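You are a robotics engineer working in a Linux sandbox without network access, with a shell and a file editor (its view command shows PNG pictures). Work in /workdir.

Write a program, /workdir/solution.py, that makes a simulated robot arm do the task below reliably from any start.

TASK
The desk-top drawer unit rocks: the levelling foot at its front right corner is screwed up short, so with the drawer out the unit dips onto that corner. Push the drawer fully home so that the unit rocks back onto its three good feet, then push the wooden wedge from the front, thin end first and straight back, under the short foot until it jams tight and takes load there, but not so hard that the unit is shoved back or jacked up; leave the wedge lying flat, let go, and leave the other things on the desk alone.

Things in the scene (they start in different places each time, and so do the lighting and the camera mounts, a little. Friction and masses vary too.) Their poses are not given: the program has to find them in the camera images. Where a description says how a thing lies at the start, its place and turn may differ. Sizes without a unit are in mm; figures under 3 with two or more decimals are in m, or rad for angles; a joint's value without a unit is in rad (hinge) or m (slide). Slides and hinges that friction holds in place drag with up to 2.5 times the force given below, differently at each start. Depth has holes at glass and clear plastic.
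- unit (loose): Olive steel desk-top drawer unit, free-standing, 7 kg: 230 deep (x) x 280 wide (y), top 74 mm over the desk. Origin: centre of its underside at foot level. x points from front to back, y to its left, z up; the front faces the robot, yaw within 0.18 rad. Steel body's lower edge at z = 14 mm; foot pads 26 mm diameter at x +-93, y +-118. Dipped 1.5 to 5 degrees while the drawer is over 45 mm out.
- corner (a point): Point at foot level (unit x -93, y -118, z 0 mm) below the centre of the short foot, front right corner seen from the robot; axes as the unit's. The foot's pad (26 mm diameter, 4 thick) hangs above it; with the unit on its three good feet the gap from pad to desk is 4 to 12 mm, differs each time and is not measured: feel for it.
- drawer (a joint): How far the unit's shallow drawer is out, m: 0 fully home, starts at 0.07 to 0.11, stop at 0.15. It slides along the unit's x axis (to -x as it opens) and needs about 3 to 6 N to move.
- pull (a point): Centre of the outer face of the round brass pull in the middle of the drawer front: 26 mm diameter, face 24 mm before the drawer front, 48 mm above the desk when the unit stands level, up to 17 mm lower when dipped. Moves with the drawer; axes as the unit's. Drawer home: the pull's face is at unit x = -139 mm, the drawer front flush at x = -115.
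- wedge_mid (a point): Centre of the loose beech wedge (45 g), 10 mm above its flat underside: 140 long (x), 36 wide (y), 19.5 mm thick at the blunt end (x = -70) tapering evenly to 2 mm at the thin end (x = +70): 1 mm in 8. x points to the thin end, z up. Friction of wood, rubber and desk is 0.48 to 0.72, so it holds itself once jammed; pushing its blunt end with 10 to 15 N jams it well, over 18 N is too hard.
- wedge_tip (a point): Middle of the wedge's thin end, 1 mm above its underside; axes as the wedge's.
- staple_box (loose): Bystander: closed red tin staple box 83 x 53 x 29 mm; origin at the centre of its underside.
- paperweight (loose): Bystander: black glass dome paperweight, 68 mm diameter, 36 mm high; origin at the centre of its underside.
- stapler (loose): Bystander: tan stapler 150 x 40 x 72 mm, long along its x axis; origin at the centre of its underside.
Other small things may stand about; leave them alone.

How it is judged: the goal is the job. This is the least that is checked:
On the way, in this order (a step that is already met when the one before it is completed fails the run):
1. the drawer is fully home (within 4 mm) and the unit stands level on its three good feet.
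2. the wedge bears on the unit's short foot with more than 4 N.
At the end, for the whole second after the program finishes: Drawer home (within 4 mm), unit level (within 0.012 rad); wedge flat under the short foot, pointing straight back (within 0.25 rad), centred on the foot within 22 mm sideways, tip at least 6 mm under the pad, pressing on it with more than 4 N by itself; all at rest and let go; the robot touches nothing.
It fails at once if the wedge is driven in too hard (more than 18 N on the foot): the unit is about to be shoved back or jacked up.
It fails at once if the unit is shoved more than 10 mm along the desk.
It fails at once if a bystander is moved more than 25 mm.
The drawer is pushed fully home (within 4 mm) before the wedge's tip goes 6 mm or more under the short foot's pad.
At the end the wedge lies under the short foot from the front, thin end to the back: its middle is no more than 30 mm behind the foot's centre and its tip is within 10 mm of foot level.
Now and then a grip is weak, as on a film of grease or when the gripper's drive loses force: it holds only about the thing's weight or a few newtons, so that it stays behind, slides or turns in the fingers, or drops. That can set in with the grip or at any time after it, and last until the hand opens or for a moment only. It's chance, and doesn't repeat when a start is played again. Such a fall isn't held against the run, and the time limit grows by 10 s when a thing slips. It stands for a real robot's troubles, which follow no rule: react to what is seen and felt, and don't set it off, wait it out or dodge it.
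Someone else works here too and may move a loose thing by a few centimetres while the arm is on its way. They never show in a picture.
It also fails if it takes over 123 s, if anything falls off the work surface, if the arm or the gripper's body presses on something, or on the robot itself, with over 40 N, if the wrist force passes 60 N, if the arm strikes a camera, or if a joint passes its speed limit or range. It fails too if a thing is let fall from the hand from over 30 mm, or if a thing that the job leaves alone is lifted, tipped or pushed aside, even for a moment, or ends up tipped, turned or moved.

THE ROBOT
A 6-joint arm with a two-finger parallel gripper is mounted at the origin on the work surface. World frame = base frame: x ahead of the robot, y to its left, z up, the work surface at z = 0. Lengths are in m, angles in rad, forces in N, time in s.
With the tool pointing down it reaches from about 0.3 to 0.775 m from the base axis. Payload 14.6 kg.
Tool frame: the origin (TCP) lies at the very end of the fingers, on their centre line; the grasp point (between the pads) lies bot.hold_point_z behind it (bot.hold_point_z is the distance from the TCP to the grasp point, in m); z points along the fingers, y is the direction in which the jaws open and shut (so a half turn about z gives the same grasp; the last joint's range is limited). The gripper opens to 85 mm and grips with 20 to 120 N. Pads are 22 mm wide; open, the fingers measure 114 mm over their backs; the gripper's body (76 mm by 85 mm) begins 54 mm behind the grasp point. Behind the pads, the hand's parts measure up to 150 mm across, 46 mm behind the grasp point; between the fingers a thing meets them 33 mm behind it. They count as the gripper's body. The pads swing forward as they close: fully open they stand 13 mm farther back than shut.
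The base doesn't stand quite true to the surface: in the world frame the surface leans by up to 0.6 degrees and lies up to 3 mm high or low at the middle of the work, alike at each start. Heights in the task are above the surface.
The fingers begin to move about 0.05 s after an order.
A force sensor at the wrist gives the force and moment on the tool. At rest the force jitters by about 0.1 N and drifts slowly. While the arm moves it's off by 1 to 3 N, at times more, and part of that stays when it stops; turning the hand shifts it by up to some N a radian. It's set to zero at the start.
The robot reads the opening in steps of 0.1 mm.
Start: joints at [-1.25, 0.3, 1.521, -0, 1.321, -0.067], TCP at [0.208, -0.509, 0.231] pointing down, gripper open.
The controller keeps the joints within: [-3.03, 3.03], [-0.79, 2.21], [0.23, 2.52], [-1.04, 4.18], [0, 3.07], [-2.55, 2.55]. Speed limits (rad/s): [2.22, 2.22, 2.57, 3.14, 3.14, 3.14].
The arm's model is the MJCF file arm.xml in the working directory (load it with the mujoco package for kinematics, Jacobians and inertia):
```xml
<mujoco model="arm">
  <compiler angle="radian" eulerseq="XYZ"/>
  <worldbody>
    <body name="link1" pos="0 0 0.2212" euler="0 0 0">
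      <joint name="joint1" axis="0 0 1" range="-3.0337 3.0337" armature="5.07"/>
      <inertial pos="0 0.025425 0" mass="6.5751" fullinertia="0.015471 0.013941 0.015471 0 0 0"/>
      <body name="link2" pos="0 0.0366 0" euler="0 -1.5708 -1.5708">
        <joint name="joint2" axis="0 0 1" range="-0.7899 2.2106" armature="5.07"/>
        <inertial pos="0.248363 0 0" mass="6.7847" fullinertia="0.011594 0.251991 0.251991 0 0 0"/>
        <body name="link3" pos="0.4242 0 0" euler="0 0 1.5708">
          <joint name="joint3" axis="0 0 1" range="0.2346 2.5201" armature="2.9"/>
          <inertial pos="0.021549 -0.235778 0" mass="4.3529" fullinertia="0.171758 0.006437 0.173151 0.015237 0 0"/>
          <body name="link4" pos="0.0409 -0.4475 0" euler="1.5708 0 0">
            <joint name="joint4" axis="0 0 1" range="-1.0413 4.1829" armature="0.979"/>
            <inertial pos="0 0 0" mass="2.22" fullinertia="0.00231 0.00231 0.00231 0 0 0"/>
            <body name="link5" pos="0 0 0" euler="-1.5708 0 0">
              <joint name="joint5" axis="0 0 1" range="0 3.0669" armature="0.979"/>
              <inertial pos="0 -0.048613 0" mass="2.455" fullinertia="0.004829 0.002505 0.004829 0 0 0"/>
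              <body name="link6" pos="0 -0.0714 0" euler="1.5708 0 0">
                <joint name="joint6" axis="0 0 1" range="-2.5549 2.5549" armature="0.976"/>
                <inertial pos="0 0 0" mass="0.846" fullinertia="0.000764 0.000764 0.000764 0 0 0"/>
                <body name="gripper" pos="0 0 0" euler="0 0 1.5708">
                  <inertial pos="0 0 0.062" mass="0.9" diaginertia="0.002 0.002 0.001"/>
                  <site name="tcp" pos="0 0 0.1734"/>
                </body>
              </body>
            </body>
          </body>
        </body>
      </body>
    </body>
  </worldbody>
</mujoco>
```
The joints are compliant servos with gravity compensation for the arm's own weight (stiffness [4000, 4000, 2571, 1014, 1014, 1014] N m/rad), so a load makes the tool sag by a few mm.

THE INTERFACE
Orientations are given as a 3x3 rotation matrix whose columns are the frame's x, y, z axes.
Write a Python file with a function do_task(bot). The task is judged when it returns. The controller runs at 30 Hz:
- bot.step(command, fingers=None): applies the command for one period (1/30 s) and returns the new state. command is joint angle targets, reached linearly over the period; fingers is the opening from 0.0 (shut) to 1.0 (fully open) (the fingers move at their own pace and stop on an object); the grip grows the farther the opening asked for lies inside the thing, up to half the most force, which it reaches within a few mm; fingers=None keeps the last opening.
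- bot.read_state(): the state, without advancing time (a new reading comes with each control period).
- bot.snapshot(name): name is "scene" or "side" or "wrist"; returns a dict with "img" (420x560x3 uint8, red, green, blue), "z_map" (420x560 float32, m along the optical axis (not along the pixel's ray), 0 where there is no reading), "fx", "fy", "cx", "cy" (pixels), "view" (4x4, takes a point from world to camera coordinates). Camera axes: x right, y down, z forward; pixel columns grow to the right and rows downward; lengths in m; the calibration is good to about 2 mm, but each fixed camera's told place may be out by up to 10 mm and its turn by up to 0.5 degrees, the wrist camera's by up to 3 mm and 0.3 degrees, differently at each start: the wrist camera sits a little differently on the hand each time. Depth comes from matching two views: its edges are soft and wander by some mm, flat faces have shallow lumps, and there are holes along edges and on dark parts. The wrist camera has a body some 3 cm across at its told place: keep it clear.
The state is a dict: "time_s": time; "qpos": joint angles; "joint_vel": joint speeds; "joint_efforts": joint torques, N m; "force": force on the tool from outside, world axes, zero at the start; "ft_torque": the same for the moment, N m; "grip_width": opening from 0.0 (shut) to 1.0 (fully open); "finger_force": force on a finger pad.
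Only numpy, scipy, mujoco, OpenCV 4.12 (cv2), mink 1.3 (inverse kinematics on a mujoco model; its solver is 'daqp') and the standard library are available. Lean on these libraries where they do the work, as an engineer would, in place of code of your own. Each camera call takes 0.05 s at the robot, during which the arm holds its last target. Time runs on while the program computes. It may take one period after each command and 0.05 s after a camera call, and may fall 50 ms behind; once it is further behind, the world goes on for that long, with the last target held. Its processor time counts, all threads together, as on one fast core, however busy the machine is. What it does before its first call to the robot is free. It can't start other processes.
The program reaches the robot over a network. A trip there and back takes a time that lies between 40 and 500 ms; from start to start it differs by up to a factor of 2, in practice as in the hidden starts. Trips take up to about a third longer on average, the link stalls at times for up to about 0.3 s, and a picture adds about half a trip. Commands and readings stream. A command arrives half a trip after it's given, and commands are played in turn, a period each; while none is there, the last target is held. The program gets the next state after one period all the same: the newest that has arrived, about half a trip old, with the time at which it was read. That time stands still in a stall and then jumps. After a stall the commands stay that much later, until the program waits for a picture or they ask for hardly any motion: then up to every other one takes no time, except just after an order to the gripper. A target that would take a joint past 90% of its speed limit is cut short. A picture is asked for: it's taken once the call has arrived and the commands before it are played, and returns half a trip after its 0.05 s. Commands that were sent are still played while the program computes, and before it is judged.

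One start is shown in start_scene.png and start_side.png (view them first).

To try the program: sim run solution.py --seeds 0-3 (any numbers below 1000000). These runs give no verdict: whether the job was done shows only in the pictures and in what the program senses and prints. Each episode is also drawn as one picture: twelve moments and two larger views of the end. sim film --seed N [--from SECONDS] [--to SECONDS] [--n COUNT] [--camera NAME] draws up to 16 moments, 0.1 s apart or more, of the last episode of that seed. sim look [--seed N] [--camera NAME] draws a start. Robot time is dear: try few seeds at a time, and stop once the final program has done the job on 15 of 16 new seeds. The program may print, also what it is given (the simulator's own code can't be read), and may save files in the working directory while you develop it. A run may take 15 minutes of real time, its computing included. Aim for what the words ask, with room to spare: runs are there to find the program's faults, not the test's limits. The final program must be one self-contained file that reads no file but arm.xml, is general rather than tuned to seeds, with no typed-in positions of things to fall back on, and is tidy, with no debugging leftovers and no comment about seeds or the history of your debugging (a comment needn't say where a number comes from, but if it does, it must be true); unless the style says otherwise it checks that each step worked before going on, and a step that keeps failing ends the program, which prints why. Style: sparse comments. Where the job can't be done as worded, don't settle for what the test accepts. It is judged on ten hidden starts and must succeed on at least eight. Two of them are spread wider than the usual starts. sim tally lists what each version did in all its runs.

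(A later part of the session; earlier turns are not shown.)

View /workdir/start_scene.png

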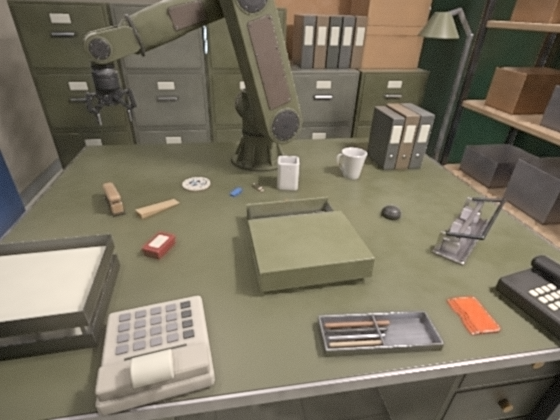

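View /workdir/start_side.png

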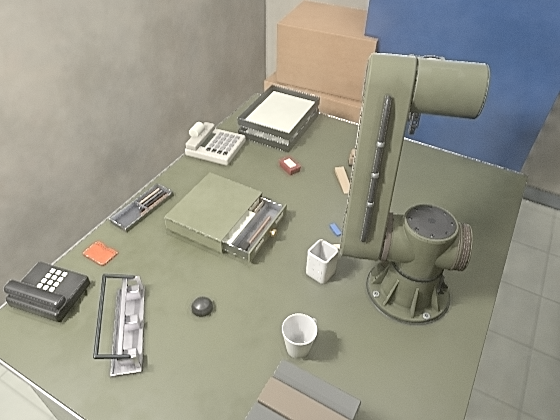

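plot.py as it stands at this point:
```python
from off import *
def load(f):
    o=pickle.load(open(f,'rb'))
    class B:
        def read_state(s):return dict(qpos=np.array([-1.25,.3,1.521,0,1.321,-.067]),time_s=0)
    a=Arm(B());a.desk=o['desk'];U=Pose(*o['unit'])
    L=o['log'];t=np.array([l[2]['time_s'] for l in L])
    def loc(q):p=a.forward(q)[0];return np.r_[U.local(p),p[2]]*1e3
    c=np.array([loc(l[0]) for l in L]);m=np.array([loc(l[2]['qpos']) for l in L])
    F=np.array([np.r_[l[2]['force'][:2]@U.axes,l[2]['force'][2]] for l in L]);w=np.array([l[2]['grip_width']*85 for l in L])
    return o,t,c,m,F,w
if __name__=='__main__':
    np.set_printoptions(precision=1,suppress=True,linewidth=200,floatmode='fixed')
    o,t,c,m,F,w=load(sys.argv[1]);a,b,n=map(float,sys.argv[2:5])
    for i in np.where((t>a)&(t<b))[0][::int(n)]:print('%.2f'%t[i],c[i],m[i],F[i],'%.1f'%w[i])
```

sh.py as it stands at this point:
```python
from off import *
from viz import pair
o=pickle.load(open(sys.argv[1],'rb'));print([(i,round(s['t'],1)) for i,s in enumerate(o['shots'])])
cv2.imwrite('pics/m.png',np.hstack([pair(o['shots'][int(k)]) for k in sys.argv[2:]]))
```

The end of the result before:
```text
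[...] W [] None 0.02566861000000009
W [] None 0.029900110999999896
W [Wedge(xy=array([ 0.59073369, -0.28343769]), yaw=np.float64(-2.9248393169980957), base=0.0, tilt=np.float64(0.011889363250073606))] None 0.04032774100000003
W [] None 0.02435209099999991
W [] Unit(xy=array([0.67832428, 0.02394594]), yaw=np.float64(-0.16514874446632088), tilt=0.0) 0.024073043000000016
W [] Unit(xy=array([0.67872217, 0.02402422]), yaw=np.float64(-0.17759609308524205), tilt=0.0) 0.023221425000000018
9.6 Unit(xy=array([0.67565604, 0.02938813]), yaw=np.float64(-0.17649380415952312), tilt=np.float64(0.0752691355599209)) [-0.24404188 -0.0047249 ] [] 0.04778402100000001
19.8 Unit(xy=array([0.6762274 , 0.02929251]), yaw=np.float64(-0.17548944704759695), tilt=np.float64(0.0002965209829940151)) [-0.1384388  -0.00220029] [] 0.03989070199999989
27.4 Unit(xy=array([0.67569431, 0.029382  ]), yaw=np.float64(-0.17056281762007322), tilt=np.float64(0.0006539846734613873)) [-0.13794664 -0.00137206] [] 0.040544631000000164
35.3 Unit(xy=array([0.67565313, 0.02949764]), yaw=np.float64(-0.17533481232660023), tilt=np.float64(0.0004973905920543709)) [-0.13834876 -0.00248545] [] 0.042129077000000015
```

```bash
cd /workdir; sim run dbg.py --seeds 0-1
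```

```text
seed 0: ran (79.06 s)
  peaks (forces smoothed over 0.04 s; joint_speed as a share of its limit): {'wrist_N': 25.62, 'joint_speed': 0.59}
  printed:
      9.6 s: drawer 105.0 mm out, unit tilted 0.075 rad
     17.9 s: drawer dragged with 4.2 N, stop felt
     19.9 s: drawer -0.7 mm out, unit tilted 0.000 rad
     28.8 s: carrying the wedge 56 mm over the desk
     44.3 s: wedge tip -7.7 mm past the pad's edge, -0.6 mm aside, skew -0.010 rad, tilt 0.004 rad
     75.3 s: pushed the wedge with 12.2 N
     75.9 s: the wedge has jammed
     77.3 s: wedge tip 78.3 mm past the pad's edge, -0.4 mm aside, skew -0.019 rad, tilt 0.005 rad
     77.3 s: done
    data/r68794.pkl
seed 1: ran (75.0 s, 0.06 s of it while the program computed)
  peaks (forces smoothed over 0.04 s; joint_speed as a share of its limit): {'wrist_N': 27.96, 'joint_speed': 0.57}
  printed:
      9.5 s: drawer 83.7 mm out, unit tilted 0.050 rad
     17.3 s: drawer dragged with 6.1 N, stop felt
     19.2 s: drawer -0.2 mm out, unit tilted 0.001 rad
     29.1 s: carrying the wedge 60 mm over the desk
     44.0 s: wedge tip -6.0 mm past the pad's edge, 3.4 mm aside, skew -0.000 rad, tilt 0.006 rad
     71.3 s: pushed the wedge with 12.5 N
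     71.9 s: the wedge has jammed
     73.2 s: wedge tip 43.1 mm past the pad's edge, 3.3 mm aside, skew -0.002 rad, tilt 0.003 rad
     73.2 s: done
    data/r05584.pkl
seed 0 drawn, picture: /workdir/pics/film_6_0.png
seed 1 drawn, picture: /workdir/pics/film_6_1.png
2 run
```

```bash
cd /workdir; python plot.py data/r05584.pkl 22 72.5 10; python sh.py data/r05584.pkl 8 9 11
```

View /workdir/pics/film_6_1.png

```text
22.02 [-107.2  279.5  114.5] [-101.2  273.4  152.0] [0.4 3.8 1.0] 19.5
22.36 [-109.4  281.9   86.7] [-110.0  281.6   99.9] [-0.0  4.2 -1.8] 60.0
22.70 [-109.4  281.9   59.9] [-109.8  281.8   70.6] [-4.4  1.3 -5.9] 60.0
23.39 [-109.6  282.6   31.1] [-109.5  282.0   56.5] [-3.2  2.4  2.2] 60.0
23.72 [-109.8  282.9   17.0] [-110.7  282.7   15.6] [-0.1  3.6 -0.4] 60.0
24.05 [-109.8  282.9   15.6] [-110.1  282.8   16.4] [ 0.1  3.8 -0.1] 60.0
24.38 [-109.8  282.9   14.2] [-110.2  282.8   14.9] [ 0.1  4.0 -0.2] 60.0
24.72 [-109.8  282.9   12.7] [-110.2  282.8   13.5] [0.4 4.1 0.1] 60.0
25.05 [-109.8  282.9   11.2] [-110.0  282.9   11.7] [0.4 3.8 0.8] 60.0
25.36 [-109.8  282.9    9.3] [-110.0  282.9    9.5] [ 0.5  4.1 -0.2] 60.0
25.72 [-109.8  282.9    7.0] [-110.2  282.8    7.7] [ 0.3  4.1 -0.2] 60.0
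26.06 [-109.8  282.9    5.5] [-110.2  282.8    6.3] [0.5 3.6 0.4] 60.0
26.38 [-109.8  282.9    4.0] [-110.1  282.8    4.6] [0.4 4.0 0.3] 60.0
26.73 [-109.8  282.9    2.0] [-110.1  282.8    2.2] [ 0.1  3.8 -0.0] 60.0
27.05 [-109.8  282.9    0.7] [-110.2  282.8    1.4] [-0.5  3.6  1.1] 60.0
27.38 [-109.8  282.9   -1.3] [-110.1  282.8   -0.7] [ 0.3  3.8 -0.1] 60.0
27.73 [-109.8  282.9   -3.0] [-110.1  282.8   -2.5] [ 0.1  4.0 -0.8] 60.0
28.05 [-109.8  282.9   -4.7] [-110.1  282.8   -4.2] [0.5 3.9 0.1] 60.0
28.35 [-109.8  282.9   -1.3] [-110.0  282.9   -5.0] [-6.0  2.1 18.1] 60.0
28.72 [-109.8  282.9    1.5] [-109.9  282.9    1.7] [0.4 3.9 1.5] 60.0
29.05 [-109.8  282.9    1.5] [-109.9  282.9    1.4] [-0.1  3.7  3.5] 34.2
29.39 [-109.8  282.9   14.1] [-110.2  282.8    2.2] [ 0.2  4.0 -1.0] 34.2
29.71 [-109.8  282.9   42.2] [-110.3  282.8   22.1] [-2.2  2.5  4.3] 34.2
30.05 [-109.8  282.9   59.9] [-110.1  282.8   50.3] [-0.4  3.7  0.4] 34.2
30.39 [-132.2  251.3   60.1] [-111.6  280.6   59.9] [ 1.3  7.2 -0.8] 34.2
30.72 [-186.0  175.5   60.1] [-148.9  228.7   59.4] [ 0.5  5.6 -0.2] 34.2
31.05 [-231.8  110.8   60.1] [-205.1  149.6   59.6] [-0.8  3.9 -0.6] 34.2
31.38 [-239.2   93.3   60.1] [-239.8  100.4   59.7] [-2.1  0.2  0.3] 34.2
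31.72 [-237.3   47.7   60.1] [-239.1   82.5   59.7] [-0.3  5.0  0.0] 34.2
32.01 [-234.6  -19.3   60.1] [-237.2   34.9   59.7] [ 0.1  2.4 -0.7] 34.2
32.37 [-232.0  -82.5   60.1] [-234.2  -38.9   59.7] [ 1.6  2.0 -0.7] 34.2
32.72 [-230.6 -116.7   60.1] [-231.8  -98.9   59.7] [-0.2 -1.5  0.0] 34.2
33.05 [-216.6 -117.8   60.1] [-230.4 -118.3   59.6] [-4.3 -0.2  0.5] 34.2
33.38 [-216.6 -117.8   32.9] [-216.2 -117.8   56.3] [-1.1 -0.1  0.9] 34.2
33.71 [-216.6 -117.8   13.5] [-217.0 -117.5   21.3] [ 0.5  0.8 -0.4] 34.2
34.05 [-216.6 -117.8   13.5] [-217.0 -117.5   12.9] [-0.3 -0.5 -0.4] 34.2
34.37 [-216.6 -117.8   12.0] [-216.9 -117.6   12.2] [-0.5 -0.4 -0.7] 34.2
34.72 [-216.6 -117.8   11.1] [-217.0 -117.6   11.4] [-0.3 -0.1 -0.2] 34.2
35.06 [-216.6 -117.8   10.3] [-216.9 -117.6   10.5] [-0.2 -0.1 -0.4] 34.2
35.38 [-216.6 -117.8    9.3] [-216.9 -117.6    9.2] [-0.2  0.1 -0.2] 34.2
35.71 [-216.6 -117.8    8.0] [-217.0 -117.6    8.3] [-0.5 -0.2 -0.1] 34.2
36.05 [-216.6 -117.8    7.2] [-216.9 -117.6    7.5] [-0.4 -0.2 -0.1] 34.2
36.37 [-216.6 -117.8    6.4] [-216.9 -117.6    6.6] [-1.0 -0.3  0.2] 34.2
36.71 [-216.6 -117.8    5.4] [-216.9 -117.6    5.4] [-0.4 -0.3 -0.3] 34.2
37.05 [-216.6 -117.8    4.2] [-216.9 -117.6    4.5] [-0.3 -0.4  0.0] 34.2
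37.37 [-216.6 -117.8    3.4] [-217.0 -117.6    3.7] [-0.2  0.1  0.0] 34.2
37.72 [-216.6 -117.8    2.6] [-216.9 -117.6    2.7] [ 0.1  0.1 -0.3] 34.2
38.02 [-216.6 -117.8    1.5] [-216.9 -117.6    1.7] [-0.3 -0.2 -0.3] 34.2
38.38 [-215.9 -117.8    1.5] [-216.9 -117.6    1.3] [-1.9  0.9  4.3] 34.2
38.71 [-213.6 -117.8    1.5] [-215.3 -117.7    1.3] [-1.2  0.2  3.7] 34.2
39.05 [-212.0 -117.8    1.5] [-213.7 -117.7    1.3] [-3.6 -0.3  4.6] 34.2
39.37 [-210.3 -117.7    1.5] [-211.6 -117.7    1.3] [-3.1 -0.1  5.3] 34.2
39.71 [-207.9 -117.7    1.5] [-209.4 -117.7    1.3] [-2.2 -0.0  3.1] 34.2
40.05 [-206.2 -117.7    1.5] [-207.8 -117.7    1.3] [-1.7  0.2  3.9] 34.2
40.38 [-204.5 -117.7    1.5] [-206.2 -117.7    1.3] [-1.9  0.1  4.0] 34.2
40.71 [-202.9 -117.7    1.5] [-204.6 -117.7    1.3] [-3.2  0.0  4.5] 34.2
41.05 [-201.2 -117.7    1.5] [-202.2 -117.6    1.3] [-3.1  0.5  5.4] 34.2
41.37 [-198.7 -117.7    1.5] [-200.0 -117.6    1.3] [-1.4 -0.2  4.1] 34.2
41.72 [-197.0 -117.7    1.5] [-198.5 -117.6    1.3] [-3.0  0.2  4.3] 34.2
42.05 [-195.5 -117.7    1.5] [-196.9 -117.6    1.3] [-3.3  0.1  5.8] 34.2
42.39 [-195.5 -117.7    1.5] [-195.8 -117.6    1.3] [-0.4 -0.2  0.2] 35.6
42.71 [-195.5 -117.7    1.5] [-195.8 -117.5    1.1] [-0.5 -0.1  0.1] 50.0
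43.04 [-195.5 -117.7   30.8] [-196.4 -117.3    5.5] [ 0.2 -0.6  0.4] 50.0
43.38 [-194.9 -117.7   78.5] [-195.8 -117.5   34.7] [ 0.0 -0.5 -2.7] 50.0
43.70 [-193.7 -117.7  158.9] [-195.2 -117.3  102.9] [-0.8 -0.7  0.4] 50.0
44.41 [-195.1 -117.6  167.5] [-193.9 -117.5  169.6] [-0.3 -0.2 -0.2] 50.0
44.73 [-232.8 -116.1  107.1] [-202.4 -117.5  155.4] [1.1 0.0 1.1] 33.1
45.07 [-270.5 -114.7   46.7] [-250.5 -115.1   79.2] [-1.1 -0.1 -0.4] 8.0
45.40 [-272.0 -114.6   30.0] [-273.5 -114.1   41.7] [ 0.4 -0.5  3.5] 8.0
45.73 [-272.0 -114.6   30.0] [-272.6 -114.3   29.2] [-0.7 -0.4 -0.0] 8.0
46.08 [-272.0 -114.6   29.2] [-272.2 -114.5   29.1] [ 0.3 -0.5 -1.1] 8.0
46.40 [-272.0 -114.6   27.9] [-272.3 -114.4   28.2] [-0.3 -0.0  0.2] 8.0
46.70 [-272.0 -114.6   27.1] [-272.3 -114.4   27.4] [-0.8 -0.4  0.3] 8.0
47.07 [-272.0 -114.6   26.4] [-272.3 -114.4   26.7] [-0.5 -0.3  0.5] 8.0
47.41 [-272.0 -114.6   25.5] [-272.3 -114.4   25.5] [-0.3 -0.5  0.5] 8.0
47.75 [-272.0 -114.6   24.2] [-272.3 -114.4   24.5] [-0.2 -0.4  0.2] 8.0
48.05 [-272.0 -114.6   23.5] [-272.3 -114.4   23.8] [-0.1 -0.3  0.6] 8.0
48.40 [-272.0 -114.6   22.6] [-272.3 -114.5   22.7] [ 0.4 -0.1  0.3] 8.0
48.75 [-272.0 -114.6   21.3] [-272.3 -114.4   21.6] [-0.2  0.2  0.4] 8.0
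49.06 [-272.0 -114.6   20.5] [-272.3 -114.4   20.9] [-0.1 -0.4  0.5] 8.0
49.41 [-272.0 -114.6   19.8] [-272.3 -114.4   20.1] [-0.1 -0.3  0.4] 8.0
49.73 [-272.0 -114.6   18.6] [-272.3 -114.4   18.8] [-0.5 -0.5  0.2] 8.0
50.08 [-272.0 -114.6   17.7] [-272.3 -114.4   18.0] [-0.5 -0.4  0.3] 8.0
50.41 [-272.0 -114.6   16.9] [-272.3 -114.4   17.2] [-0.5 -0.4  0.7] 8.0
50.74 [-272.0 -114.6   15.7] [-272.3 -114.4   15.9] [-0.4 -0.5  0.6] 8.0
51.06 [-272.0 -114.6   14.8] [-272.3 -114.4   15.1] [-0.3  0.0  0.6] 8.0
51.41 [-272.0 -114.6   14.1] [-272.3 -114.4   14.4] [-0.1 -0.2  0.5] 8.0
51.74 [-272.0 -114.6   12.8] [-272.3 -114.4   13.0] [-0.4 -0.0  0.1] 8.0
52.05 [-272.0 -114.6   11.9] [-272.3 -114.4   12.2] [-0.3 -0.0  0.2] 8.0
52.41 [-272.0 -114.6   11.2] [-272.3 -114.4   11.5] [-0.4 -0.2  0.5] 8.0
52.73 [-272.0 -114.6   10.1] [-272.3 -114.4   10.2] [-0.4  0.1  0.3] 8.0
53.08 [-272.0 -114.6    9.0] [-272.3 -114.4    9.3] [-0.4 -0.1  0.4] 8.0
53.41 [-272.0 -114.6    8.3] [-272.3 -114.4    8.6] [-0.4 -0.3  0.6] 8.0
53.73 [-272.0 -114.6    7.5] [-272.3 -114.4    7.9] [-0.6  0.1  0.5] 8.0
54.08 [-272.0 -114.6    6.8] [-272.3 -114.4    6.9] [-0.4 -0.5  0.4] 8.0
54.41 [-272.0 -114.6    6.0] [-272.3 -114.4    5.7] [-0.5 -0.1 -0.1] 8.0
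54.73 [-270.9 -114.6    6.0] [-272.3 -114.4    5.7] [-0.4 -0.1  0.3] 8.0
55.07 [-269.5 -114.6    6.0] [-271.1 -114.4    5.7] [-0.4 -0.1 -0.0] 8.0
55.42 [-267.9 -114.6    6.0] [-268.9 -114.4    5.7] [0.1 0.0 0.5] 8.0
55.74 [-265.8 -114.6    6.0] [-267.2 -114.4    5.7] [-0.4  0.1  0.5] 8.0
56.07 [-264.4 -114.6    6.0] [-265.9 -114.4    5.7] [-0.3  0.1  0.1] 8.0
56.41 [-263.1 -114.6    6.0] [-264.5 -114.4    5.7] [-0.3  0.1  0.2] 8.0
56.74 [-261.4 -114.6    6.0] [-262.2 -114.4    5.7] [-0.2  0.3  0.4] 8.0
57.06 [-259.3 -114.6    6.0] [-260.6 -114.5    5.7] [ 0.1 -0.1  0.5] 8.0
57.38 [-257.9 -114.6    6.0] [-259.3 -114.4    5.7] [-0.3 -0.1  0.1] 8.0
57.74 [-256.5 -114.6    6.0] [-258.1 -114.4    5.7] [-0.1  0.1  0.4] 8.0
58.08 [-254.7 -114.6    6.0] [-255.7 -114.4    5.7] [-0.7 -0.1  0.5] 8.0
58.37 [-253.0 -114.6    6.0] [-254.2 -114.4    5.7] [-0.2  0.1  0.6] 8.0
58.73 [-251.5 -114.6    6.0] [-253.0 -114.4    5.7] [-0.2 -0.2  0.3] 8.0
59.08 [-250.3 -114.6    6.0] [-251.4 -114.4    5.6] [-0.3 -0.2 -0.0] 8.0
59.41 [-249.0 -114.6    6.0] [-250.4 -114.4    5.6] [-1.1 -0.2  0.3] 8.0
59.73 [-247.7 -114.6    6.0] [-248.9 -114.4    5.6] [-0.8 -0.1  0.3] 8.0
60.07 [-246.2 -114.6    6.0] [-247.4 -114.4    5.7] [-0.9 -0.1 -0.0] 8.0
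60.39 [-244.4 -114.6    6.0] [-245.8 -114.4    5.7] [-0.5 -0.3  0.1] 8.0
60.73 [-243.0 -114.6    6.0] [-244.4 -114.4    5.7] [-0.4 -0.2 -0.2] 8.0
61.08 [-241.7 -114.6    6.0] [-243.0 -114.4    5.6] [-1.1 -0.2  0.4] 8.0
61.41 [-240.2 -114.6    6.0] [-241.2 -114.4    5.6] [-0.8  0.1  0.4] 8.0
61.75 [-238.2 -114.6    6.0] [-239.6 -114.4    5.6] [-0.6 -0.4  0.3] 8.0
62.08 [-236.8 -114.6    6.0] [-238.3 -114.4    5.7] [-0.6 -0.2  0.5] 8.0
62.40 [-235.6 -114.6    6.0] [-237.1 -114.4    5.7] [-0.5 -0.5 -0.0] 8.0
62.74 [-234.3 -114.6    6.0] [-235.5 -114.4    5.6] [-0.6 -0.3 -0.0] 8.0
63.08 [-232.4 -114.6    6.0] [-233.6 -114.4    5.6] [-0.6 -0.5  0.0] 8.0
63.40 [-230.8 -114.6    6.0] [-232.1 -114.4    5.7] [-0.1 -0.4 -0.1] 8.0
63.74 [-229.4 -114.6    6.0] [-230.9 -114.4    5.6] [-0.3 -0.5  0.5] 8.0
64.08 [-228.2 -114.6    6.0] [-229.4 -114.4    5.6] [-0.8 -0.1  0.4] 8.0
64.41 [-226.4 -114.6    6.0] [-227.6 -114.4    5.6] [-0.6 -0.3  1.0] 8.0
64.73 [-224.7 -114.6    6.0] [-226.1 -114.4    5.6] [-0.2 -0.0  0.5] 8.0
65.08 [-223.4 -114.6    6.0] [-224.9 -114.4    5.6] [-0.3 -0.2  0.5] 8.0
65.41 [-222.0 -114.6    6.0] [-223.2 -114.4    5.6] [-0.1 -0.2  0.3] 8.0
65.72 [-220.3 -114.6    6.0] [-221.5 -114.4    5.6] [-0.3  0.2  0.5] 8.0
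66.08 [-218.6 -114.6    6.0] [-220.0 -114.4    5.6] [-0.7 -0.6  0.2] 8.0
66.41 [-217.3 -114.6    6.0] [-218.5 -114.4    5.6] [-0.8 -0.3  0.4] 8.0
66.74 [-215.7 -114.6    6.0] [-217.0 -114.4    5.6] [-1.8  0.1  0.8] 8.0
67.08 [-213.8 -114.6    6.0] [-215.2 -114.4    5.6] [-0.6 -0.0  0.2] 8.0
67.42 [-212.6 -114.6    6.0] [-214.0 -114.4    5.6] [-1.1 -0.4  0.6] 8.0
67.72 [-211.3 -114.6    6.0] [-212.7 -114.4    5.6] [-1.3 -0.0  0.4] 8.0
68.08 [-209.7 -114.6    6.0] [-210.8 -114.3    5.6] [-2.7 -0.1  2.1] 8.0
68.41 [-209.1 -114.6    6.0] [-210.1 -114.3    5.5] [-5.5  0.2  3.8] 8.0
68.72 [-207.5 -115.1    6.9] [-210.1 -114.3    5.5] [-5.9  0.3  4.0] 8.0
69.08 [-207.5 -115.1    6.9] [-209.0 -114.6    5.9] [-5.6 -0.3 -2.3] 8.0
69.38 [-206.4 -115.4    7.3] [-208.7 -114.6    5.9] [-12.9  -0.0  -2.3] 8.0
69.74 [-205.8 -115.5    7.4] [-208.4 -114.7    6.0] [-7.9 -0.1 -2.9] 8.0
70.08 [-205.6 -115.5    7.4] [-208.2 -114.7    5.9] [-10.4   0.1  -2.9] 8.0
70.38 [-205.6 -115.5    7.4] [-208.1 -114.6    5.8] [-11.4  -0.2  -2.1] 8.0
70.71 [-205.6 -115.5    7.2] [-208.1 -114.6    5.8] [-13.2   0.1   0.5] 8.0
71.08 [-205.5 -115.5    7.2] [-208.1 -114.6    5.8] [-12.5  -0.1  -1.0] 8.0
71.38 [-206.3 -115.5    7.2] [-208.1 -114.6    5.8] [-13.1  -0.1  -0.3] 8.0
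71.74 [-214.7 -115.5    7.2] [-209.7 -115.2    6.6] [ 0.1 -0.4  0.3] 8.0
72.07 [-217.5 -115.5   16.8] [-217.3 -115.3    6.8] [-0.5 -0.3  0.4] 8.0
72.41 [-217.0 -115.5   47.2] [-218.2 -115.1   30.9] [-1.0 -0.5  0.4] 8.0
[(0, 0.0), (1, 1.9), (2, 3.3), (3, 4.7), (4, 6.1), (5, 7.6), (6, 9.5), (7, 19.2), (8, 21.3), (9, 22.8), (10, 44.0), (11, 73.2)]
```

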